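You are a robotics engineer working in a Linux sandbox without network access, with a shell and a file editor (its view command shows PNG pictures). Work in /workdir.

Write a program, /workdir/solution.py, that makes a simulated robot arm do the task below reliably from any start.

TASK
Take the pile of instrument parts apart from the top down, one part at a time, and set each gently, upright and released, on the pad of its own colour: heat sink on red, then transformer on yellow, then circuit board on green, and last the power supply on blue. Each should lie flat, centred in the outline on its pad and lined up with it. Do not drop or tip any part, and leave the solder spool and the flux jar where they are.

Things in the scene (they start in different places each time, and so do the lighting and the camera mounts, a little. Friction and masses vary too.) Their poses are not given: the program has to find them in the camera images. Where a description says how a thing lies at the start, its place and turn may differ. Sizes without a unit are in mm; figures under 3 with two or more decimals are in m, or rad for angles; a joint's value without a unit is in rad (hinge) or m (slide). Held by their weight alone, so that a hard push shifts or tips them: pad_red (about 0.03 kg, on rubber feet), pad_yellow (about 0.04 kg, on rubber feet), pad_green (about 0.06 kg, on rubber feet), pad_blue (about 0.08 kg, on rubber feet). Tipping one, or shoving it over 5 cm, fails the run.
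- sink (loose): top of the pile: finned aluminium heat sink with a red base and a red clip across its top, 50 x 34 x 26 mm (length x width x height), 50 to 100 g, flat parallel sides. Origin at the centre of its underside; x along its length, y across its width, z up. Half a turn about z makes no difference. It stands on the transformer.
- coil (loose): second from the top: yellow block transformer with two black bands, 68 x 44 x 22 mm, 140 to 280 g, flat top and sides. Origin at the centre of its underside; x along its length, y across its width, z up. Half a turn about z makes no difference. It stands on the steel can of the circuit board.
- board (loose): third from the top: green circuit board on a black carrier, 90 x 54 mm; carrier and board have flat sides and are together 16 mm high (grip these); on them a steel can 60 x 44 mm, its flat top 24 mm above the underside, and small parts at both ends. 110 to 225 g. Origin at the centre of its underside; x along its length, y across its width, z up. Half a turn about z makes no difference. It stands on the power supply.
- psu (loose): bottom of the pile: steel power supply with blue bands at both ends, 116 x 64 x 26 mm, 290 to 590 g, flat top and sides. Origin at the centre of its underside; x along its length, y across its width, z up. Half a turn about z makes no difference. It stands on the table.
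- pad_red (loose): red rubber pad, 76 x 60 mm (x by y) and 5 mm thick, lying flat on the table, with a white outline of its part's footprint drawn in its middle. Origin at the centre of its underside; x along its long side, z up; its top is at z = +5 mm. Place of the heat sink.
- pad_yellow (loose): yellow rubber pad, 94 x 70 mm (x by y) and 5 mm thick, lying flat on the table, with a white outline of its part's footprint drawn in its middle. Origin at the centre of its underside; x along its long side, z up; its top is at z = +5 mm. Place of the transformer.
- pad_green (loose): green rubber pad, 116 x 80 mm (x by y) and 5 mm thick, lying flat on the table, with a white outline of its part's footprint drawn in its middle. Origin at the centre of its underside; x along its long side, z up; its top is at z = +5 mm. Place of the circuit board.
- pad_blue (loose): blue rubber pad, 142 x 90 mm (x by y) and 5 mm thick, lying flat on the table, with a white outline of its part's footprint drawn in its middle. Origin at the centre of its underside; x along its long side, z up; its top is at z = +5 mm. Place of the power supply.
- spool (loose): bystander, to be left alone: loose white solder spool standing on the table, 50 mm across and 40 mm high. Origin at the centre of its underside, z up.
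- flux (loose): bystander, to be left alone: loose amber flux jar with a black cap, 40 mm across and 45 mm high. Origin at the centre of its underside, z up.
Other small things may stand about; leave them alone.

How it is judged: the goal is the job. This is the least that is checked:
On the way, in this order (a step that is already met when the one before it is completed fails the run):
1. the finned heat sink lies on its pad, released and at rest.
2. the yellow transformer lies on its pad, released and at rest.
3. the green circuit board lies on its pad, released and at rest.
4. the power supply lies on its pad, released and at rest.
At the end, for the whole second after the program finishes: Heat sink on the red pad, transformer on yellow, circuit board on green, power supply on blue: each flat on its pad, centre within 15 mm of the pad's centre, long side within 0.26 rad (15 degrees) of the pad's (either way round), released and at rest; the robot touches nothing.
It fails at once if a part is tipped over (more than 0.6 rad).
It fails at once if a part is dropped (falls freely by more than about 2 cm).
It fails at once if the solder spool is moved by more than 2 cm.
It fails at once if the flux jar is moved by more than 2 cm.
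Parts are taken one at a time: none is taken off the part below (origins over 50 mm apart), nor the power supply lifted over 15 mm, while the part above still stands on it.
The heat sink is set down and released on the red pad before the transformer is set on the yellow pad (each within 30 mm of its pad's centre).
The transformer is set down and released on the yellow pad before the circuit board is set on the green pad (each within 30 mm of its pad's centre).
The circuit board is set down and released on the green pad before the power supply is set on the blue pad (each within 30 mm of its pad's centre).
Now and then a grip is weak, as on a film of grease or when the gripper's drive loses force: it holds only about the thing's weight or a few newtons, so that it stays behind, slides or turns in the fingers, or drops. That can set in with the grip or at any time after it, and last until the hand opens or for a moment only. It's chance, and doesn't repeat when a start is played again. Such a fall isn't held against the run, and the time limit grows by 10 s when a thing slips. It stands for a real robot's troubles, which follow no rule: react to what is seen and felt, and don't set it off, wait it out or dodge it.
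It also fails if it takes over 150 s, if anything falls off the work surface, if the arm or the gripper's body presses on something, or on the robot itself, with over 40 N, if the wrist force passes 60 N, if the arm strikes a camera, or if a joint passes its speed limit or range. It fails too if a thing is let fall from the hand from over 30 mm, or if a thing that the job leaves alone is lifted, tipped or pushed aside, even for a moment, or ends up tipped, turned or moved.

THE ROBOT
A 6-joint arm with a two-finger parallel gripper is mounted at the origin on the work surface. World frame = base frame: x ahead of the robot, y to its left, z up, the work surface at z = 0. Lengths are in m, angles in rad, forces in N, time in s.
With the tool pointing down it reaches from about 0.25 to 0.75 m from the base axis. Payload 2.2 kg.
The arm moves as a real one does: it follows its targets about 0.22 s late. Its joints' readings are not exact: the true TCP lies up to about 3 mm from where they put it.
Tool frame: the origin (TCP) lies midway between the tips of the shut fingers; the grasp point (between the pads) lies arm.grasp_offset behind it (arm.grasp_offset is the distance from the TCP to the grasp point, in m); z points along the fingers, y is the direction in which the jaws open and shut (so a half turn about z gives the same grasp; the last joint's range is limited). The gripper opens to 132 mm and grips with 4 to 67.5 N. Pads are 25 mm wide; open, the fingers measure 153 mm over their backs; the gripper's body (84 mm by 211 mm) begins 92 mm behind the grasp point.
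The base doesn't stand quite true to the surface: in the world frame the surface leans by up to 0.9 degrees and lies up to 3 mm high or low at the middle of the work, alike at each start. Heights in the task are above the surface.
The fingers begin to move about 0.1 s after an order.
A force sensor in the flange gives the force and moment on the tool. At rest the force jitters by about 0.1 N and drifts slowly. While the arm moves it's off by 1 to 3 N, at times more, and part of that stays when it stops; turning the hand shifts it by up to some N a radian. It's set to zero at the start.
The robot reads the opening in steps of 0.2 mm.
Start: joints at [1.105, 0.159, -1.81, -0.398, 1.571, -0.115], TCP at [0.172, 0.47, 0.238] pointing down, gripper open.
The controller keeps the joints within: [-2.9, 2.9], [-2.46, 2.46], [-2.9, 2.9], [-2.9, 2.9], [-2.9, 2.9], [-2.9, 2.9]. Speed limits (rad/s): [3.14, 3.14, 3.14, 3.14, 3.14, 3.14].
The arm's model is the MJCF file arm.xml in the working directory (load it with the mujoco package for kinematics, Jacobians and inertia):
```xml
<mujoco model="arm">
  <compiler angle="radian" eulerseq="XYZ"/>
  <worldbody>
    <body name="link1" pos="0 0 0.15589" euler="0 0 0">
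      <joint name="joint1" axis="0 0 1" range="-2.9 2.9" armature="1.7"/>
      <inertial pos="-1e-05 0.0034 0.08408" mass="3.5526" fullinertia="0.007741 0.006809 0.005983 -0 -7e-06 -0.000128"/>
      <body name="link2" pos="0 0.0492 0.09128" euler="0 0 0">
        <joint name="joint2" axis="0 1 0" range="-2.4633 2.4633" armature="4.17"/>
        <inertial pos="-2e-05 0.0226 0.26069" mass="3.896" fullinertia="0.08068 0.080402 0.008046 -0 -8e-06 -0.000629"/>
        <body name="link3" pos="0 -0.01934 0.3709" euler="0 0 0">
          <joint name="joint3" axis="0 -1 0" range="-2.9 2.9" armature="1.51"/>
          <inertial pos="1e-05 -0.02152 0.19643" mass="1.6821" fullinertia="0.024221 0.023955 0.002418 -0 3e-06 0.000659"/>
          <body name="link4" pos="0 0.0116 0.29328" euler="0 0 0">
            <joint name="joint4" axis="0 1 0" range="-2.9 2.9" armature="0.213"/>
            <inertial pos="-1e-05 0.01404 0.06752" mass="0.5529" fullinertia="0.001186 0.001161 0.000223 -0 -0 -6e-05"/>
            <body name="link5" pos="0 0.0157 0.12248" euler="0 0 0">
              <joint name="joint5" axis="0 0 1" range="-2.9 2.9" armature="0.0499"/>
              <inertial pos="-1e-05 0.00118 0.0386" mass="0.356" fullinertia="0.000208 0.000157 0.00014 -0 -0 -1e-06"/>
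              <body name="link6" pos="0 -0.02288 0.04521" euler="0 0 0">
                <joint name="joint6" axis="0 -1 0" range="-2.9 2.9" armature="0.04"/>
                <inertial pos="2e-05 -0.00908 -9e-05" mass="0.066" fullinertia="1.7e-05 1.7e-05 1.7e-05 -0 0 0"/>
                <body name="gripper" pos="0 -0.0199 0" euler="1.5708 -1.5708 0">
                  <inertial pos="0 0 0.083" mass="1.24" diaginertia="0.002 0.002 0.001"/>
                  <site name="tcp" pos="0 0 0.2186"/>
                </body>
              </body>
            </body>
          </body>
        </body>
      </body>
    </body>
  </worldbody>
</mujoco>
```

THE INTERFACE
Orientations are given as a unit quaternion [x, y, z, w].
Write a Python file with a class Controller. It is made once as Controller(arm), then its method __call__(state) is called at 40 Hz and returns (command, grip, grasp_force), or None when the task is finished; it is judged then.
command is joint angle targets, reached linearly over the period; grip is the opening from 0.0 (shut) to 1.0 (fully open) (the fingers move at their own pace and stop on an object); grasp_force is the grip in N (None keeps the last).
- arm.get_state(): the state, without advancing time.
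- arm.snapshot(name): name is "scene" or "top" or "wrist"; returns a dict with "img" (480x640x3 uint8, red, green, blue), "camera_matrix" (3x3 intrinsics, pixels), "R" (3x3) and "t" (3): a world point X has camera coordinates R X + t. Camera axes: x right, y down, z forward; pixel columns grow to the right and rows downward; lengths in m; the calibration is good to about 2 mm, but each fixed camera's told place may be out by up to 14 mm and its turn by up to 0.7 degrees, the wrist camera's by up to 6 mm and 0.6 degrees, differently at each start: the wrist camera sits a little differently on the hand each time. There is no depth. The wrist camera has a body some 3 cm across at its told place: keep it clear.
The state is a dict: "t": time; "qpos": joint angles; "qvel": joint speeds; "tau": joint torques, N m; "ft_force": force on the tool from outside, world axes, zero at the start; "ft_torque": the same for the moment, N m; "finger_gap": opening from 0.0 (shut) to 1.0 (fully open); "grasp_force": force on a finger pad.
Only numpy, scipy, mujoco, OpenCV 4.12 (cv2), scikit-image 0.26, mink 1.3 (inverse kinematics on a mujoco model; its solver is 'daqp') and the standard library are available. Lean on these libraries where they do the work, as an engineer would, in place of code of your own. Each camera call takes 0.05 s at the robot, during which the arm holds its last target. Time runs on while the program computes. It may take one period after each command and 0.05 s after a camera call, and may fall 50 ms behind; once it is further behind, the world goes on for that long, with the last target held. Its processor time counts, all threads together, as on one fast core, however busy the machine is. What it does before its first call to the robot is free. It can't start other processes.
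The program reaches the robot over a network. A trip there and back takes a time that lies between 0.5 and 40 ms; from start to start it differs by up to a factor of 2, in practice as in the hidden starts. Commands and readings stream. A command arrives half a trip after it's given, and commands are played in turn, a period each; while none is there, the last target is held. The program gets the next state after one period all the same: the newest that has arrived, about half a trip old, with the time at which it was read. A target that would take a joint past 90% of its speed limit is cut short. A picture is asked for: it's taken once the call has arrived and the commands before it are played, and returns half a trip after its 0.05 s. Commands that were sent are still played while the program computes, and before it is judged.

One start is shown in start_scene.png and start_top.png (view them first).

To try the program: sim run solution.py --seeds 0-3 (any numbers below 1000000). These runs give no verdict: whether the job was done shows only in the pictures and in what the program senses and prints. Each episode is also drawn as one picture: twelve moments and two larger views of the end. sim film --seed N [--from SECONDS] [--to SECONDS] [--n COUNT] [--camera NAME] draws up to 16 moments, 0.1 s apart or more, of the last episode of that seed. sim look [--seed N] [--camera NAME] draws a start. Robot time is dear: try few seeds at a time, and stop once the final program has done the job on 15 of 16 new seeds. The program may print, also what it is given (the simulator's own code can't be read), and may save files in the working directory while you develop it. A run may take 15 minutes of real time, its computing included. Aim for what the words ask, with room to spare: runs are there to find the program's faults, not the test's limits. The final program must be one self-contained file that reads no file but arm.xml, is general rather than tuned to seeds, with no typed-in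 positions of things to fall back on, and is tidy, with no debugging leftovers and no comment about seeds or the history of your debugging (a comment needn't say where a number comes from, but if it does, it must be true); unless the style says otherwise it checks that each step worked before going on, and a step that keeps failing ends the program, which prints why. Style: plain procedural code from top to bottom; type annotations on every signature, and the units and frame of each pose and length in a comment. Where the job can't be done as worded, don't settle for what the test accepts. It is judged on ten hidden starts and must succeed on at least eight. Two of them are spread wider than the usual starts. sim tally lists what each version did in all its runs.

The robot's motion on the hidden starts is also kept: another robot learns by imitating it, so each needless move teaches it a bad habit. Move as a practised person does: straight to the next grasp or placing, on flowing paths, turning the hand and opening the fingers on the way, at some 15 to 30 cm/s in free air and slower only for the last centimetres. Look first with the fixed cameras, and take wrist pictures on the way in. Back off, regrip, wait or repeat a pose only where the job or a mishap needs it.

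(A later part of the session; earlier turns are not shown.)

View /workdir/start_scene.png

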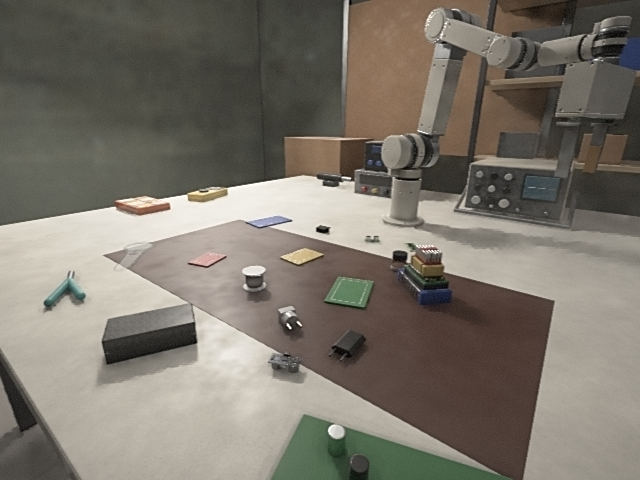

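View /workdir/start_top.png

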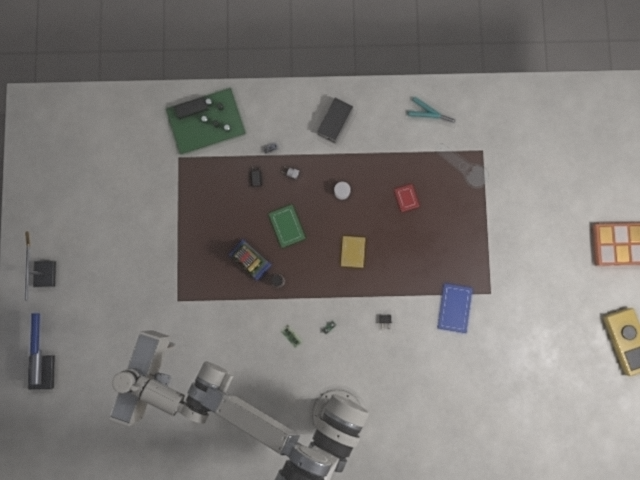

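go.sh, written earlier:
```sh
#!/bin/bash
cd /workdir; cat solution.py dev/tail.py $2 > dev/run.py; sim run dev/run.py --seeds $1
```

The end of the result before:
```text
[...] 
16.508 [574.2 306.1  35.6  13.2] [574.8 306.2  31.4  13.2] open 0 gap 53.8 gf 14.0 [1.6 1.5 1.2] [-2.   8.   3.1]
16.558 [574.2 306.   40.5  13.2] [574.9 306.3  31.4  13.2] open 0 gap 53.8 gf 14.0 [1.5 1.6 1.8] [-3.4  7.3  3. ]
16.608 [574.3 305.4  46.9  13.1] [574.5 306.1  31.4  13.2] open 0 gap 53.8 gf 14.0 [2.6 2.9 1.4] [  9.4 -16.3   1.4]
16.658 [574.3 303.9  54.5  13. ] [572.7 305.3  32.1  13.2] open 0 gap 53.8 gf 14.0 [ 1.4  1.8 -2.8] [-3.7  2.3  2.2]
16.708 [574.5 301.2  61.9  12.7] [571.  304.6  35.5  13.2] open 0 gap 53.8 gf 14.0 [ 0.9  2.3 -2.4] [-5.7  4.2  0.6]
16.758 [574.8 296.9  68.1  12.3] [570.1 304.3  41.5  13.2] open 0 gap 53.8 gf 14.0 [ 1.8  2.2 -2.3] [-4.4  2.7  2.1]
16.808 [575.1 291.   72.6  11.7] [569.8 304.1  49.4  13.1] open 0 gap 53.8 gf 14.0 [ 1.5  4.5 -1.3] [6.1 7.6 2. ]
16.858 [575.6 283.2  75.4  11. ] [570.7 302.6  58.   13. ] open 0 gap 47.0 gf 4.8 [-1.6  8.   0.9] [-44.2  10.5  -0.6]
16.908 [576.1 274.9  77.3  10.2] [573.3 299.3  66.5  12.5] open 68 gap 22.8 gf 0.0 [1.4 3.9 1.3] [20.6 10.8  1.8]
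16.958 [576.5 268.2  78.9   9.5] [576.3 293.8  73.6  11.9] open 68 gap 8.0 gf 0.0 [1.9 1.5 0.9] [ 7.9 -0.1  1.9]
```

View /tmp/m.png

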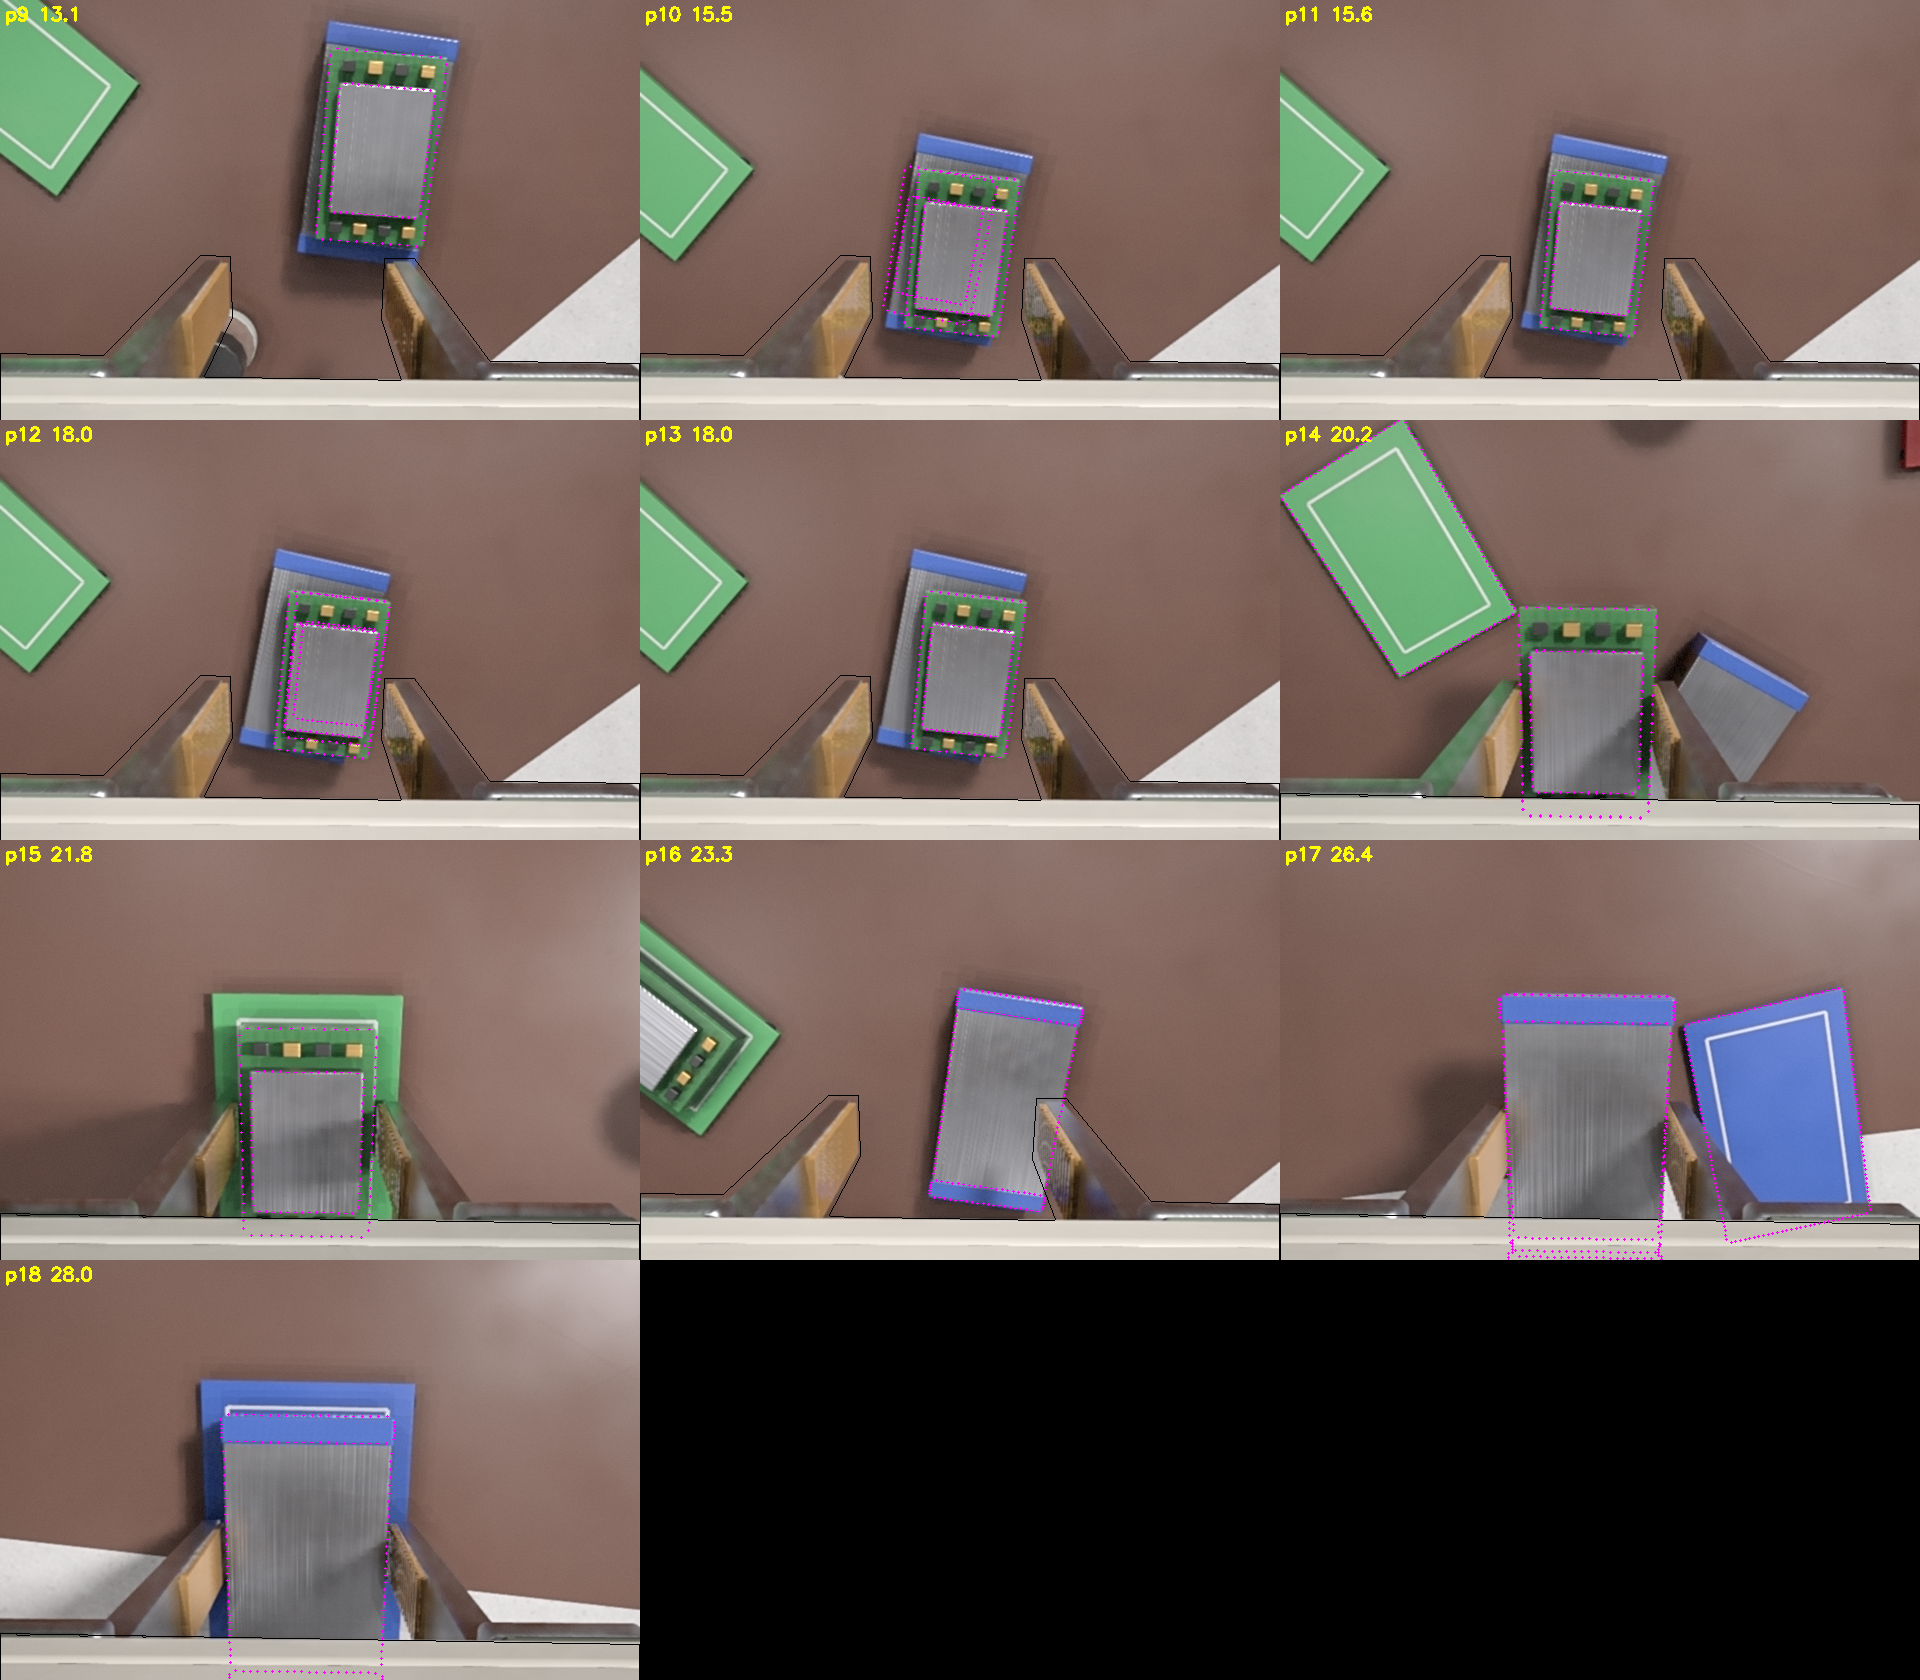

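```bash
cd /workdir; cp solution.py dev/v_a.py; python - <<'E'
import sys; sys.path.insert(0,'dev'); from ed import Ed
e=Ed()
e.rep("A place is the hand's [x, y, z, yaw, pitch] in the table frame.","A place is the hand's [x, y, z, yaw, pitch, roll] in the table frame.")
e.between("def pose_of","def half_turn_wrap",'''def pose_of(place: Sequence[float]) -> np.ndarray:
    """Pose from [x, y, z (m), yaw, pitch, roll (rad)], in the same frame."""
    return make_pose(place[:3], Rotation.from_euler("ZYX", place[3:]).as_rotvec())


def place_of(pose: np.ndarray) -> np.ndarray:
    """[x, y, z (m), yaw, pitch, roll (rad)] of a pose, in the same frame."""
    return np.r_[pose[:3, 3], Rotation.from_matrix(pose[:3, :3]).as_euler("ZYX")]


def tilt_of(pose: np.ndarray) -> float:
    """The angle (rad) between a pose's z axis and its frame's."""
    return float(np.arccos(min(pose[2, 2], 1.0)))


''')
e.between("def half_turn_wrap","def box_corners","")
e.rep("HALF_TURN = make_pose((0, 0, 0), (0, 0, np.pi))\n","HALF_TURN = make_pose((0, 0, 0), (0, 0, np.pi))\nUP = np.eye(6)[2]  # the change of place that raises the hand by 1 m\n")
e.rep("mink.FrameTask(\"tcp\", \"site\", 1.0, 0.3), np.zeros(5))","mink.FrameTask(\"tcp\", \"site\", 1.0, 0.3), np.zeros(6))")
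e.rep('''def rectangle(length: float, width: float, z: float, cue: int, spacing: float = 3.0) -> np.ndarray:
    """A centred level rectangle (mm, object frame) with the cue inside it."""
    x, y = length / 2, width / 2
    return mirrored(edge((x, 0, z), (x, y - 1, z), (-1, 0, 0), cue, spacing=spacing),
                    edge((0, y, z), (x - 1, y, z), (0, -1, 0), cue, spacing=spacing))''','''def rectangle(length: float, width: float, z: float, cue: int, spacing: float = 3.0,
              inside: bool = True) -> np.ndarray:
    """A centred level rectangle (mm, object frame) with the cue inside it or around it."""
    x, y, sign = length / 2, width / 2, -1 if inside else 1
    return mirrored(edge((x, 0, z), (x, y - 1, z), (sign, 0, 0), cue, spacing=spacing),
                    edge((0, y, z), (x - 1, y, z), (0, sign, 0), cue, spacing=spacing))''')
e.rep("    least_gap: float                  # fingers any closer than this (m) have lost it\n","    slack: float                      # how much further (m) the fingers may shut and still hold it\n")
for a,b in (("10.0, 0.030","10.0, 0.004"),("14.0, 0.040","14.0, 0.004"),("14.0, 0.041","14.0, 0.013"),("17.0, 0.060","17.0, 0.004")): e.rep(a,b)
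e.between("PAD_EDGES = [","# The whole pile",'''

def pad_edges(part: Part, inset: float, spacing: float, inside: bool = True) -> np.ndarray:
    """A rectangle on a part's pad, inset from its rim (mm, the pad's frame)."""
    length, width = 1000 * np.array(part.pad_size) - 2 * inset
    return rectangle(length, width, 1000 * PAD_TOP, part.colour, spacing, inside)


PAD_RIMS = [pad_edges(part, 0, 3) for part in PARTS]
# From close by, both sides of the white outline show as well.
PAD_EDGES = [np.vstack([pad_edges(part, 0, 2), pad_edges(part, 10, 5, inside=False),
                        pad_edges(part, 12, 5)]) for part in PARTS]
''')
e.rep("locate(view, PAD_EDGES[index], make_pose(spot)","locate(view, PAD_RIMS[index], make_pose(spot)")
e.rep("0.25 * len(edges))","0.15 * len(edges))")
e.rep("    held: Part | None = None\n","    least_gap: float = -1.0            # m: if the fingers shut further, the held part is lost\n")
e.rep("if robot.held and finger_gap(robot) < robot.held.least_gap:","if finger_gap(robot) < robot.least_gap:")
e.between("def time_to_cover","def tick",'''def time_to_cover(share: float, span: float, ramp: float) -> float:
    """How long (s) a stroke of span + ramp (s) takes over a share of its way."""
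    times = np.linspace(0, span + ramp, 50)
    return float(np.interp(share * span, eased(times, ramp) - eased(times - span, ramp), times))


def set_off(robot: Robot, goal: np.ndarray) -> float:
    """Plan the way across to a place, rising first if it is higher; return when (s) it ends."""
    here, start = end_place(robot), robot.clock
    change = goal - here
    rise = change[2]
    if rise > 0.002:
        span = max(rise / LIFT_SPEED, 0.2)
        add_stroke(robot, rise * UP, start, span, 0.35)
        start += time_to_cover(max(1 - (HEADROOM - 0.005) / rise, 0.7), span, 0.35) - 0.16
        change[2] = 0
    span = max(np.linalg.norm(change[:3]) / SPEED, np.abs(change[3:]).max() / TURN_SPEED, 0.15)
    ramp = min(0.6, span + 0.15)
    add_stroke(robot, change, start, span, ramp)
    share = np.clip(-here[:2] @ change[:2] / max(change[:2] @ change[:2], 1e-9), 0, 1)
    nearest = here[:2] + share * change[:2]
    short = min(INNER_RADIUS, np.hypot(*here[:2]), np.hypot(*goal[:2])) - np.hypot(*nearest)
    if short > 0.005:
        bend, quarter = np.r_[short * nearest / np.hypot(*nearest), 0, 0, 0, 0], (span + ramp) / 4
        add_stroke(robot, bend, start, quarter, quarter)
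        add_stroke(robot, -bend, start + 2 * quarter, quarter, quarter)
    return start + span + ramp


def steer(robot: Robot, goal: np.ndarray) -> None:
    """Blend in a correction that makes the plan end at a place."""
    change = goal - end_place(robot)
    span = max(np.linalg.norm(change[:3]) / 0.15, np.abs(change[3:]).max() / TURN_SPEED, 0.15)
    add_stroke(robot, change, robot.clock, span, 0.25)


def descend(robot: Robot, goal: np.ndarray, free: float) -> None:
    """Plan the way down to a place; its first free m may overlap the way across."""
    times = np.arange(robot.clock, end_time(robot) + PERIOD, PERIOD)
    left = np.abs(planned(robot, times) - end_place(robot)) @ [1, 1, 0, 0.03, 0.03, 0.03]
    aligned = times[left > 0.001].max(initial=robot.clock)
    change = goal - end_place(robot)
    drop = max(-change[2], 1e-3)
    span = max(drop / LIFT_SPEED, 0.25)
    start = max(aligned - time_to_cover(free / drop, span, 0.45), robot.clock)
    add_stroke(robot, change, start, span, 0.45)


def above(place: np.ndarray, height: float) -> np.ndarray:
    """The place from which the hand comes to this one along its fingers, at a TCP height (m)."""
    axis = pose_of(place)[:3, 2]
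    return place + np.r_[axis / axis[2] * (height - place[2]), 0, 0, 0]


''')
e.between("def wrist_yaws","# ---------",'''def hand_places(thing: np.ndarray, hand: np.ndarray, turn_range: float) -> list[np.ndarray]:
    """The places for a hand pose given in the frame of a thing, whose pose is in the table frame.

    The thing may be taken either way round, with the hand within turn_range (rad) of radial.
    """
    places = [place_of(thing @ way @ hand) for way in (np.eye(4), HALF_TURN)]
    radial = np.arctan2(thing[1, 3], thing[0, 3])
    for place in places:
        place[3] = radial + (place[3] - radial + np.pi) % (2 * np.pi) - np.pi
    return [place for place in places if abs(place[3] - radial) <= turn_range]


def least_turn(places: Sequence[np.ndarray], start: np.ndarray) -> np.ndarray:
    """Of several places, the one whose yaw is nearest to that of a start place."""
    return min(places, key=lambda place: abs(place[3] - start[3]))


''')
e.between("def behind_fingers","def survey","")
e.between("def look_at_part","class Controller",'''def look_at_part(robot: Robot, scene: Scene, index: int) -> bool:
    """Measure a part from the wrist; the first look takes in the whole pile."""
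    view = past_fingers(robot, *wrist_view(robot))
    parts = scene.parts
    if not scene.landmarks:
        pile = locate(view, PILE_EDGES, parts[-1], (0.048, 0.048, 0, 0, 0, 0.2))
        parts = [pile.pose @ make_pose((0, 0, part.level)) for part in PARTS]
    seen = locate(view, PARTS[index].edges, parts[index], (0.014, 0.014, 0.0015, 0, 0, 0.45))
    if seen.support < 0.45 or seen.doubt[:2].max() > 0.0015:
        return False
    if not scene.landmarks:
        add_landmark(scene, len(PARTS), scene.parts[-1], parts[-1])
    scene.parts = [*parts[:index], seen.pose, *parts[index + 1:]]
    return True


def look_at_pad(view: View, scene: Scene, index: int, part_pose: np.ndarray) -> None:
    """Measure a pad in a wrist view, past its part at a pose (table frame), if enough shows."""
    view = hide(view, part_pose, solid_of(PARTS[index], 0.001))
    seen = locate(view, PAD_EDGES[index], scene.pads[index], (0.018, 0.018, 0.0007, 0, 0, 0.06))
    if seen.support > 0.6 and seen.doubt[:2].max() < 0.0015:
        scene.pads[index] = seen.pose
        add_landmark(scene, index, scene.top_pads[index], seen.pose)


def look_in_hand(view: View, hand: np.ndarray, part: Part, in_hand: np.ndarray) -> np.ndarray:
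    """A held part's pose in the hand frame, from a view with the hand at a pose (table frame).

    It counts as having slid down, or as having turned too, only if that fits clearly better.
    """
    best, to_beat = hand @ in_hand, 0.4
    for slide, turn, margin in ((0, 0, 0), (0.02, 0, 0.12), (0.02, 0.45, 0.25)):
        spread = np.abs([[0.007, 0.002, slide], [0, turn, 0]] @ in_hand[:3, :3]).ravel()
        if to_beat + margin < 1:
            seen = locate(view, part.edges, hand @ in_hand, spread)
            if seen.support > to_beat + margin:
                best, to_beat = seen.pose, seen.support
    return np.linalg.inv(hand) @ best


def look_for_fallen(view: View, part: Part, spot: np.ndarray, reach: float) -> Sighting:
    """Search within reach (m) of a spot (m, table frame) for a part lying level or leaning."""
    guesses = [make_pose((*spot[:2], z)) for z in np.arange(part.level, -0.005, -0.024)]
    level = [locate(view, part.edges, guess, (reach, reach, 0.004, 0, 0, np.pi / 2))
             for guess in guesses]
    best = max(level, key=lambda sighting: sighting.support)
    if best.support > 0.9:
        return best
    leaning = max((locate(view, part.edges, sighting.pose, (0.006, 0.006, 0.018, 0.6, 0.6, 0.1))
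                   for sighting in level), key=lambda sighting: sighting.support)
    return leaning if leaning.support > best.support + 0.1 else best


# -------------------------------------------------------------------------------------- task

def obstacle_top(index: int) -> float:
    """Height (m above the surface) of the tallest other thing while a part has its turn."""
    return max(CLUTTER_TOP, PARTS[index].level)


def grasp_pose(scene: Scene, index: int, by_ends: bool) -> np.ndarray:
    """The hand's pose in a part's frame to grip it; higher up if one finger would be too low."""
    part, turn = PARTS[index], (0, 0, np.pi / 2 * by_ends)
    jaw_slope = abs((scene.parts[index] @ make_pose((0, 0, 0), turn))[2, 1])
    return make_pose((0, 0, part.grip_height + min(0.015 * jaw_slope, 0.006)), turn)


def fingers_blocked(scene: Scene, index: int, by_ends: bool) -> bool:
    """Whether the open fingers would come down on another part."""
    back = PARTS[index].size[1 - by_ends] / 2 + FINGER_ROOM + 0.011
    tips = np.array([(x, side * y, 0, 1) for x in (-0.013, 0, 0.013) for y in (back - 0.011, back)
                     for side in (1, -1)])
    hand = scene.parts[index] @ grasp_pose(scene, index, by_ends)
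    for other, (part, pose) in enumerate(zip(PARTS, scene.parts)):
        x, y, z, _ = np.linalg.inv(pose) @ hand @ tips.T
        if other != index and np.any((abs(x) < part.size[0] / 2 + 0.002)
                                     & (abs(y) < part.size[1] / 2 + 0.002) & (z < part.size[2] - 0.003)):
            return True
    return False


def reach_for(robot: Robot, scene: Scene, index: int, by_ends: bool) -> Motion:
    """Bring the open fingers down on both sides of a part, looking at it on the way in."""
    part, here = PARTS[index], end_place(robot)
    grasp = grasp_pose(scene, index, by_ends)
    onward = hand_places(scene.pads[index], grasp, WRIST_RANGE)
    goal = min(hand_places(scene.parts[index], grasp, WRIST_RANGE),
               key=lambda place: abs(place[3] - here[3]) + abs(least_turn(onward, place)[3] - place[3]))
    top = (solid_of(part, 0) @ scene.parts[index][2, :3]).max() + scene.parts[index][2, 3]
    arrival = set_off(robot, above(goal, max(top + 0.04, obstacle_top(index) + HEADROOM)))
    descend(robot, above(goal, top + 0.018), free=0.01)
    yield from run_until(robot, min(robot.clock + 0.5, arrival - 0.5))
    robot.opening = part.size[1 - by_ends] + 2 * FINGER_ROOM
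    yield from run_until(robot, arrival - 0.12)
    if not look_at_part(robot, scene, index):
        raise Mishap("it is not where it was expected")
    goal = least_turn(hand_places(scene.parts[index], grasp, np.pi), goal)
    steer(robot, above(goal, top + 0.018))
    descend(robot, goal, free=0.01)
    deadline = end_time(robot) + 1.0
    while np.linalg.norm(hand_pose(robot)[:3, 3] - goal[:3]) > 0.003:
        yield from tick(robot)
        if push_felt(robot) > 8 or robot.clock > deadline:
            stay(robot)
            raise Blocked("the fingers were stopped on the way down")


def take_hold(robot: Robot, scene: Scene, index: int,
              by_ends: bool) -> Generator[Command, None, np.ndarray]:
    """Shut the fingers on a part; return its pose in the hand frame."""
    part, pose = PARTS[index], scene.parts[index]
    width = part.size[1 - by_ends]
    robot.opening, robot.grip = 0.0, part.grip
    deadline = robot.clock + 0.8
    while robot.state["grasp_force"] < 0.7 * part.grip or abs(finger_gap(robot) - width) > 0.002:
        yield from tick(robot)
        if robot.clock > deadline:
            robot.opening = width + 2 * FINGER_ROOM
            raise Mishap("the grip did not take")
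    robot.least_gap = width - part.slack
    surface = min((pose[2, 3] - seat for seat in (0, PAD_TOP, part.level)), key=abs)
    if abs(surface) < 0.005 and tilt_of(pose) < 0.03:
        scene.surface = surface
    x, _, z = (np.linalg.inv(hand_pose(robot)) @ pose)[:3, 3]
    return make_pose((x, 0, z), (0, 0, np.pi / 2 * by_ends))


def release_places(scene: Scene, index: int, in_hand: np.ndarray,
                   turn_range: float) -> list[np.ndarray]:
    """The places that hold a part, posed thus in the hand frame, just above its pad's middle."""
    x, y, _, yaw, _, _ = place_of(scene.pads[index])
    seat = pose_of((x, y, scene.surface + PAD_TOP + HOVER, yaw, 0, 0))
    return hand_places(seat, np.linalg.inv(in_hand), turn_range)


def put_down(robot: Robot, scene: Scene, index: int, in_hand: np.ndarray) -> Motion:
    """Carry the held part (posed thus in the hand frame) to its pad, set it down and let go."""
    part, here = PARTS[index], end_place(robot)
    goal = least_turn(release_places(scene, index, in_hand, WRIST_RANGE), here)
    height = max(here[2], obstacle_top(index) - in_hand[2, 3]) + HEADROOM
    arrival = set_off(robot, above(goal, height))
    descend(robot, goal, free=HEADROOM - 0.005)
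    yield from run_until(robot, arrival - 0.1)
    view, hand = wrist_view(robot)
    in_hand = look_in_hand(view, hand, part, in_hand)
    look_at_pad(past_fingers(robot, view, hand), scene, index, hand @ in_hand)
    goal = least_turn(release_places(scene, index, in_hand, np.pi), goal)
    steer(robot, goal)

    creep = HOVER + 0.005
    add_stroke(robot, -creep * UP, end_time(robot) - 0.15, creep / CREEP_SPEED, 0.1)
    deadline = end_time(robot) + 0.25
    while robot.clock < deadline:
        yield from tick(robot)
        if push_felt(robot) > (2.5 if hand_pose(robot)[2, 3] < goal[2] + 0.002 else 7):
            break
    stay(robot)
    scene.parts[index] = hand_pose(robot) @ in_hand
    width = finger_gap(robot)
    robot.least_gap, robot.opening = -1.0, robot.least_gap + part.slack + 2 * FINGER_ROOM
    deadline = robot.clock + 0.8
    while finger_gap(robot) < width + 0.002:
        yield from tick(robot)
        if robot.clock > deadline:
            raise GiveUp("the fingers do not open")


def on_its_pad(scene: Scene, index: int) -> bool:
    """Whether a part is known to lie flat in the outline on its pad."""
    relative = np.linalg.inv(scene.pads[index]) @ scene.parts[index]
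    x, y, z, yaw, _, _ = place_of(relative)
    return (np.hypot(x, y) < 0.006 and abs(z - PAD_TOP) < 0.008 and abs(np.sin(yaw)) < 0.08
            and tilt_of(relative) < 0.15)


def check_placing(robot: Robot, scene: Scene, index: int) -> None:
    """Look between the opening fingers to see that a part lies where it should."""
    view, hand = wrist_view(robot)
    x, y, z, yaw, _, _ = place_of(scene.parts[index])
    seen = locate(view, PARTS[index].edges, pose_of((x, y, z, yaw, 0, 0)),
                  (0.008, 0.004, 0.003, 0, 0, 0.05))
    if seen.support < 0.35:
        raise Mishap("it is not seen on its pad")
    scene.parts[index] = seen.pose
    look_at_pad(past_fingers(robot, view, hand), scene, index, seen.pose)
    if not on_its_pad(scene, index):
        raise Mishap("it lies askew on its pad")


def find_again(robot: Robot, scene: Scene, index: int) -> Motion:
    """After a mishap: stop, open the fingers, and look for the part around where it was last."""
    part, spot = PARTS[index], scene.parts[index][:3, 3]
    if robot.least_gap > 0:
        spot = hand_pose(robot)[:3, 3]
        robot.least_gap, robot.opening = -1.0, part.size[1] + 2 * FINGER_ROOM
    brake(robot)
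    yield from run_until(robot, robot.clock + 0.25)
    for height, reach in ((obstacle_top(index) + part.size[2] + 0.04, 0.06), (0.22, 0.14)):
        set_off(robot, np.r_[spot[:2], height, end_place(robot)[3], 0, 0])
        yield from run_until(robot, end_time(robot))
        view = past_fingers(robot, *wrist_view(robot))
        seen = look_for_fallen(view, part, spot, reach)
        if seen.support > 0.5 and seen.doubt[:2].max() < 0.003 and tilt_of(seen.pose) < 0.7:
            scene.parts[index] = seen.pose
            return
        robot.opening = FULL_OPENING
    raise GiveUp(f"the {part.name} is not to be seen upright")


def move_part(robot: Robot, scene: Scene, index: int) -> Motion:
    """Bring one part to its pad, trying anew after a mishap."""
    by_ends = False
    for _ in range(ATTEMPTS):
        try:
            yield from reach_for(robot, scene, index, by_ends)
            in_hand = yield from take_hold(robot, scene, index, by_ends)
            yield from put_down(robot, scene, index, in_hand)
            check_placing(robot, scene, index)
            return
        except Mishap as mishap:
            print(f"{robot.state['t']:.1f} s, {PARTS[index].name}: {mishap}")
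            sides_failed = isinstance(mishap, Blocked) and not by_ends
        yield from find_again(robot, scene, index)
        if on_its_pad(scene, index):
            return
        by_ends = ((sides_failed or fingers_blocked(scene, index, by_ends=False))
                   and not fingers_blocked(scene, index, by_ends=True))
    raise GiveUp(f"the {PARTS[index].name} is not on its pad after {ATTEMPTS} attempts")


def unstack(robot: Robot) -> Motion:
    """The whole job."""
    try:
        calibrate_wrist(robot)
        scene = survey(robot)
        if scene is None:
            print("something is hidden from the top camera: drawing the arm in")
            inward = end_place(robot)
            inward[:2] *= INNER_RADIUS / np.hypot(*inward[:2])
            yield from run_until(robot, set_off(robot, inward))
            scene = survey(robot)
        if scene is None:
            raise GiveUp("the top camera does not show the pile and all four pads")
        for index, part in enumerate(PARTS):
            yield from move_part(robot, scene, index)
            print(f"{robot.state['t']:.1f} s, {part.name}: placed")
    except GiveUp as reason:
        print(f"stopped: {reason}")
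    here = end_place(robot)
    set_off(robot, above(here, max(here[2], CLUTTER_TOP + HEADROOM)))
    yield from run_until(robot, end_time(robot))


''')
e.rep('''class GiveUp(Exception):''','''class Blocked(Mishap):
    """Something was in the way of the open fingers."""


class GiveUp(Exception):''')
e.rep("INNER_RADIUS =","HOVER = 0.0015            # m above its pad at which a part begins to creep down\nINNER_RADIUS =")
e.save()
E
sed -i "s/held=R.held.name if R.held else None/held=R.least_gap>0/" dev/tail.py; sed -i 's/U=np.array(\[1000,1000,1000,57.3,57.3\])/U=np.array([1000,1000,1000,57.3,57.3,57.3])/' dev/*.py
cat > dev/r.sh <<'E'
#!/bin/bash
cd /workdir; dev/go.sh $1 $2 > /tmp/o.txt; grep -v ": placed\|drawn\|printed:" /tmp/o.txt | sed 's/(forces smoothed.*limit)//' ; python dev/sm.py $(awk '/ tag /{print $2}' /tmp/o.txt) | cut -c1-135 > /tmp/sm.txt
E
chmod +x dev/r.sh; dev/r.sh 11; cat /tmp/sm.txt; dev/r.sh 17; cat /tmp/sm.txt; python dev/an.py dcc347 >/dev/null
```

View /tmp/m.png

```text
seed 11: ran (31.5 s, 0.28 s of it while the program computed)
  peaks : {'wrist_N': 5.34, 'joint_speed': 0.37}
    15.8 s, circuit board: it slipped out of the fingers
    tag dcc347
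1 run
== dcc347
  2.2 p2  pile   sup 0.61 at [470.4 229.6  -0.  -25.8] rel [20.4  7.9 -0.  -0.9 -0.  -0. ] dbt [0.1 0.3 0.1] cpu 20
  2.2 p2  sink   sup 0.92 at [471.2 230.5  71.5 -29.5] rel [ 0.3  1.2 -0.5 -3.7  0.  -0. ] dbt [0.2 0.1 1.1] cpu 12
  4.7 p3  sink   sup 0.69 at [551.8  22.8  87.9   1.7] rel [-1.  -1.1 -0.  -0.  -0.   0. ] dbt [0.1 0.1 0.1] cpu 12
  4.7 p3  sink   sup 0.76 at [550.9  22.8  85.7   1.7] rel [-1.8 -1.1 -2.3 -0.  -0.   0. ] dbt [0.4 0.1 1. ] cpu 16
  4.7 p3  sink   sup 0.76 at [551.2  22.8  86.    1.7] rel [-1.5 -1.1 -1.9 -0.  -0.4  0. ] dbt [1.3 0.1 1.7] cpu 16
  4.7 p3  padr   sup 0.73 at [554.2  16.7  -0.3   1.7] rel [-2.  -1.3 -0.3 -1.2  0.   0. ] dbt [0.2 0.2 0.7] cpu 12
  5.8     stay [556.1  17.7  11.8   1.7  -0.1   0. ] felt 3.5 peak 6.1
  6.0 p4  sink   sup 0.86 at [554.1  16.6   2.4   1.4] rel [-0.5 -0.  -2.5 -0.3 -0.  -0. ] dbt [0.4 0.1 0.9] cpu 20
  6.0 p4  padr   sup 0.74 at [554.3  18.1  -0.6   1.6] rel [ 0.1  1.4 -0.3 -0.1  0.  -0. ] dbt [0.2 0.3 0.7] cpu 12
  7.9 p5  coil   sup 0.96 at [468.1 231.7  47.3 -28.7] rel [-3.   0.9 -2.7 -2.9 -0.  -0. ] dbt [0.3 0.2 0.8] cpu 16
 10.9 p6  coil   sup 0.72 at [ 523.  -124.5   62.7   14.6] rel [ 0.3 -1.7 -0.   0.  -0.   0. ] dbt [0.1 0.3 0.1] cpu 16
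 10.9 p6  coil   sup 0.75 at [ 522.7 -124.5   62.    14.6] rel [-0.  -1.6 -0.7 -0.   0.  -0. ] dbt [0.3 0.3 0.6] cpu 12
 10.9 p6  coil   sup 0.79 at [ 520.1 -125.1   57.9   14.6] rel [-2.7 -1.5 -4.9 -0.   2.9 -0. ] dbt [1.1 0.2 1.9] cpu 16
 10.9 p6  pady   sup 0.98 at [ 522.6 -133.2   -0.3   14.1] rel [-1.5 -0.7 -0.3 -1.1  0.   0. ] dbt [0.2 0.2 0.6] cpu 20
 11.8     stay [ 522.6 -131.6    8.4   14.1   -0.    -0. ] felt 3.3 peak 6.5
 12.0 p7  coil   sup 0.64 at [ 523.6 -133.9    2.8   13.8] rel [ 0.4 -0.7 -0.  -0.3  0.   0. ] dbt [0.3 0.2 0.7] cpu 12
 12.0 p7  pady   sup 0.99 at [ 522.7 -132.6   -1.3   14. ] rel [ 0.2  0.6 -1.  -0.1  0.  -0. ] dbt [0.1 0.2 0.5] cpu 12
 14.3 p8  board  sup 0.99 at [470.8 231.8  24.1 -28.2] rel [-0.6  2.2 -1.9 -2.5 -0.   0. ] dbt [0.3 0.1 0.6] cpu 20
 16.7 p9  board  sup 0.99 at [464.9 225.9  24.  -27.8] rel [ -1.2  -4.   -2.  -27.8   0.    0. ] dbt [0.2 0.1 0.8] cpu 251
 16.7 p9  board  sup 0.98 at [464.6 226.   22.8 -27.8] rel [ -1.5  -3.9  20.8 -27.8   0.    0. ] dbt [0.3 0.1 0.8] cpu 144
 17.2 p10 board  sup 1.00 at [464.8 225.7  22.7 -27.9] rel [ 0.  -0.2 -1.3 -0.1 -0.   0. ] dbt [0.2 0.1 0.7] cpu 20
 21.3 p11 board  sup 0.76 at [ 399.9 -412.8   58.7    0.7] rel [-0.2 -1.   0.   0.   0.  -0. ] dbt [0.2 0.1 0.1] cpu 12
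 21.3 p11 board  sup 0.76 at [ 400.1 -412.7   59.2    0.7] rel [-0.  -1.   0.5  0.   0.  -0. ] dbt [0.3 0.1 0.6] cpu 16
 21.3 p11 padg   sup 0.66 at [ 401.6 -420.4   -0.    -0.2] rel [ 0.4  0.1 -0.  -1.4  0.  -0. ] dbt [0.1 0.2 0.7] cpu 19
 22.2     stay [ 401.4 -420.6    7.2   -0.3   -0.1   -0.1] felt 2.5 peak 5.7
 22.4 p12 board  sup 0.67 at [ 401.4 -421.9    2.7   -0.2] rel [ 0.3 -0.2  0.2  0.   0.  -0. ] dbt [0.2 0.1 0.5] cpu 20
 22.4 p12 padg   sup 0.93 at [ 402.  -420.1   -1.3   -0.2] rel [ 0.5  0.3 -1.3 -0.1  0.  -0. ] dbt [0.1 0.2 0.5] cpu 12
 25.7 p13 psu    sup 0.93 at [470.8 230.9  -2.3 -25.3] rel [-0.3  1.4 -2.3  0.5 -0.  -0. ] dbt [0.2 0.1 0.4] cpu 20
 28.2 p14 psu    sup 0.74 at [622.7 163.7  58.  -18.6] rel [-0.8 -1.2 -0.  -0.   0.   0. ] dbt [0.1 0.1 0.1] cpu 12
 28.2 p14 psu    sup 0.74 at [622.6 163.8  57.  -18.6] rel [-0.9 -1.2 -1.   0.   0.   0. ] dbt [0.2 0.1 0.6] cpu 12
 28.2 p14 psu    sup 0.74 at [622.1 164.   57.2 -18.6] rel [-1.5 -1.2 -0.8  0.   1.   0. ] dbt [0.7 0.1 0.7] cpu 16
 28.2 p14 padb   sup 0.70 at [633.7 157.2  -0.4 -19.8] rel [-0.4 -0.4 -0.4 -1.   0.   0. ] dbt [0.1 0.4 0.7] cpu 20
 29.2     stay [635.9 157.9   9.9 -19.8  -0.1   0. ] felt 2.6 peak 6.1
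 29.3 p15 psu    sup 0.69 at [634.4 157.4   2.2 -19.9] rel [ 0.2  0.3 -0.8 -0.1  0.  -0. ] dbt [0.2 0.1 0.6] cpu 16
 29.3 p15 padb   sup 0.98 at [633.9 158.1  -2.1 -19.8] rel [-0.1  0.9 -1.7  0.   0.  -0. ] dbt [0.1 0.2 0.5] cpu 20
seed 17: ran (25.67 s, 0.1 s of it while the program computed)
  peaks : {'wrist_N': 5.13, 'joint_speed': 0.4}
    tag 8c787e
1 run
== 8c787e
  2.6 p2  pile   sup 0.60 at [504.3  67.3   0.  -52.6] rel [23.5  4.2  0.  -1.3 -0.  -0. ] dbt [0.1 0.2 0.1] cpu 104
  2.6 p2  sink   sup 0.97 at [504.   68.5  72.4 -47.9] rel [-1.2  0.4  0.4  4.7  0.  -0. ] dbt [0.2 0.1 1. ] cpu 16
  5.2 p3  sink   sup 0.70 at [ 627.9 -123.5   87.   -17.8] rel [ 0.2 -0.2 -0.   0.   0.   0. ] dbt [0.1 0.1 0.1] cpu 12
  5.2 p3  sink   sup 0.69 at [ 627.8 -123.5   86.7  -17.8] rel [ 0.1 -0.2 -0.3  0.   0.   0. ] dbt [0.4 0.1 1.1] cpu 12
  5.2 p3  sink   sup 0.70 at [ 626.4 -123.    86.   -17.8] rel [-1.4 -0.2 -1.   0.   2.5  0. ] dbt [1.2 0.1 1.3] cpu 16
  5.2 p3  padr   sup 0.97 at [ 632.8 -129.4   -0.1  -16.9] rel [ 0.  -0.5 -0.1 -0.1  0.   0. ] dbt [0.2 0.2 0.6] cpu 12
  6.3     stay [ 633.8 -129.1   12.9  -16.8   -0.1    0. ] felt 3.0 peak 4.9
  6.4 p4  sink   sup 0.89 at [ 633.6 -129.3    6.3  -16.5] rel [ 0.2 -0.1  0.3  0.4  0.   0. ] dbt [0.3 0.1 0.8] cpu 16
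  6.4 p4  padr   sup 0.96 at [ 633.1 -129.4   -0.2  -16.9] rel [ 0.3 -0.  -0.1 -0.   0.  -0. ] dbt [0.2 0.2 0.6] cpu 16
  8.4 p5  coil   sup 0.99 at [503.   66.6  50.4 -45. ] rel [-0.3 -1.4  0.4  7.7 -0.   0. ] dbt [0.3 0.2 0.7] cpu 16
 11.0 p6  coil   sup 0.71 at [440.  307.3  65.9 -24.4] rel [ 0.  -1.1 -0.   0.  -0.   0. ] dbt [0.1 0.2 0.1] cpu 12
 11.0 p6  coil   sup 0.71 at [439.9 307.4  65.5 -24.4] rel [-0.1 -1.1 -0.3  0.   0.   0. ] dbt [0.3 0.2 0.7] cpu 8
 11.0 p6  coil   sup 0.74 at [437.8 308.7  62.  -24.4] rel [-2.6 -0.7 -3.8  0.   3.4  0. ] dbt [1.2 0.2 1.8] cpu 16
 11.0 p6  pady   sup 0.94 at [439.9 313.1   0.2 -24.3] rel [ 0.8 -0.   0.2 -0.2 -0.   0. ] dbt [0.1 0.2 0.6] cpu 16
 11.9     stay [441.  314.6  11.7 -24.2  -0.1   0.1] felt 3.4 peak 7.1
 12.1 p7  coil   sup 0.76 at [440.5 314.    5.7 -24. ] rel [ 0.1  0.3 -0.2  0.3 -0.   0. ] dbt [0.3 0.2 0.7] cpu 8
 12.1 p7  pady   sup 1.00 at [439.9 313.1   0.5 -24.3] rel [-0.1 -0.   0.4 -0.  -0.   0. ] dbt [0.1 0.2 0.5] cpu 16
 13.9 p8  board  sup 0.96 at [504.5  66.9  25.9 -48.9] rel [ 0.4 -0.1 -0.1  3.7  0.  -0. ] dbt [0.2 0.1 0.6] cpu 20
 16.4 p9  board  sup 0.79 at [666.8 167.9  59.4   3. ] rel [-0.2 -0.2 -0.  -0.  -0.   0. ] dbt [0.1 0.1 0.1] cpu 12
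 16.4 p9  board  sup 0.82 at [666.5 167.8  58.5   3. ] rel [-0.5 -0.3 -0.9 -0.   0.   0. ] dbt [0.2 0.1 0.5] cpu 12
 16.4 p9  padg   sup 0.73 at [672.  178.   -0.1   5. ] rel [ 0.4  0.4 -0.1 -0.3  0.  -0. ] dbt [0.1 0.2 0.6] cpu 20
 17.3     stay [672.5 178.4   9.9   5.   -0.1   0. ] felt 3.1 peak 4.8
 17.5 p10 board  sup 0.72 at [672.4 178.1   4.8   5. ] rel [ 0.1 -0.1 -0.6 -0.1  0.   0. ] dbt [0.2 0.1 0.5] cpu 16
 17.5 p10 padg   sup 0.94 at [672.2 178.   -0.3   5.1] rel [ 0.2 -0.  -0.2  0.1  0.  -0. ] dbt [0.1 0.2 0.4] cpu 16
 19.1 p11 psu    sup 1.00 at [504.6  67.2   0.5 -52.6] rel [0.3 0.2 0.5 0.  0.  0. ] dbt [0.1 0.1 0.4] cpu 12
 22.5 p12 psu    sup 0.52 at [ 370.2 -320.6   57.8    6.8] rel [ 0.2 -0.3 -0.   0.   0.  -0. ] dbt [0.1 0.1 0.1] cpu 12
 22.5 p12 psu    sup 0.48 at [ 370.1 -320.5   56.9    6.8] rel [ 0.1 -0.2 -0.9  0.   0.   0. ] dbt [0.1 0.1 0.7] cpu 16
 22.5 p12 psu    sup 0.50 at [ 371.8 -320.3   55.     6.7] rel [ 1.8 -0.3 -2.8  0.  -3.3  0. ] dbt [1.4 0.1 1.8] cpu 19
 22.5 p12 padb   sup 0.91 at [ 369.  -326.9   -0.1    5.4] rel [-1.2  2.1 -0.1 -2.6  0.  -0. ] dbt [0.1 0.2 0.6] cpu 20
 23.4     stay [ 369.1 -327.    12.8    5.4   -0.    -0. ] felt 4.4 peak 8.3
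 23.5 p13 psu    sup 0.72 at [ 369.3 -327.7    5.     5.4] rel [ 0.2 -0.4 -1.2 -0.   0.   0. ] dbt [0.1 0.1 0.5] cpu 20
 23.5 p13 padb   sup 0.89 at [ 369.3 -327.     0.2    5.4] rel [ 0.2 -0.1  0.3 -0.  -0.   0. ] dbt [0.1 0.2 0.4] cpu 16
```

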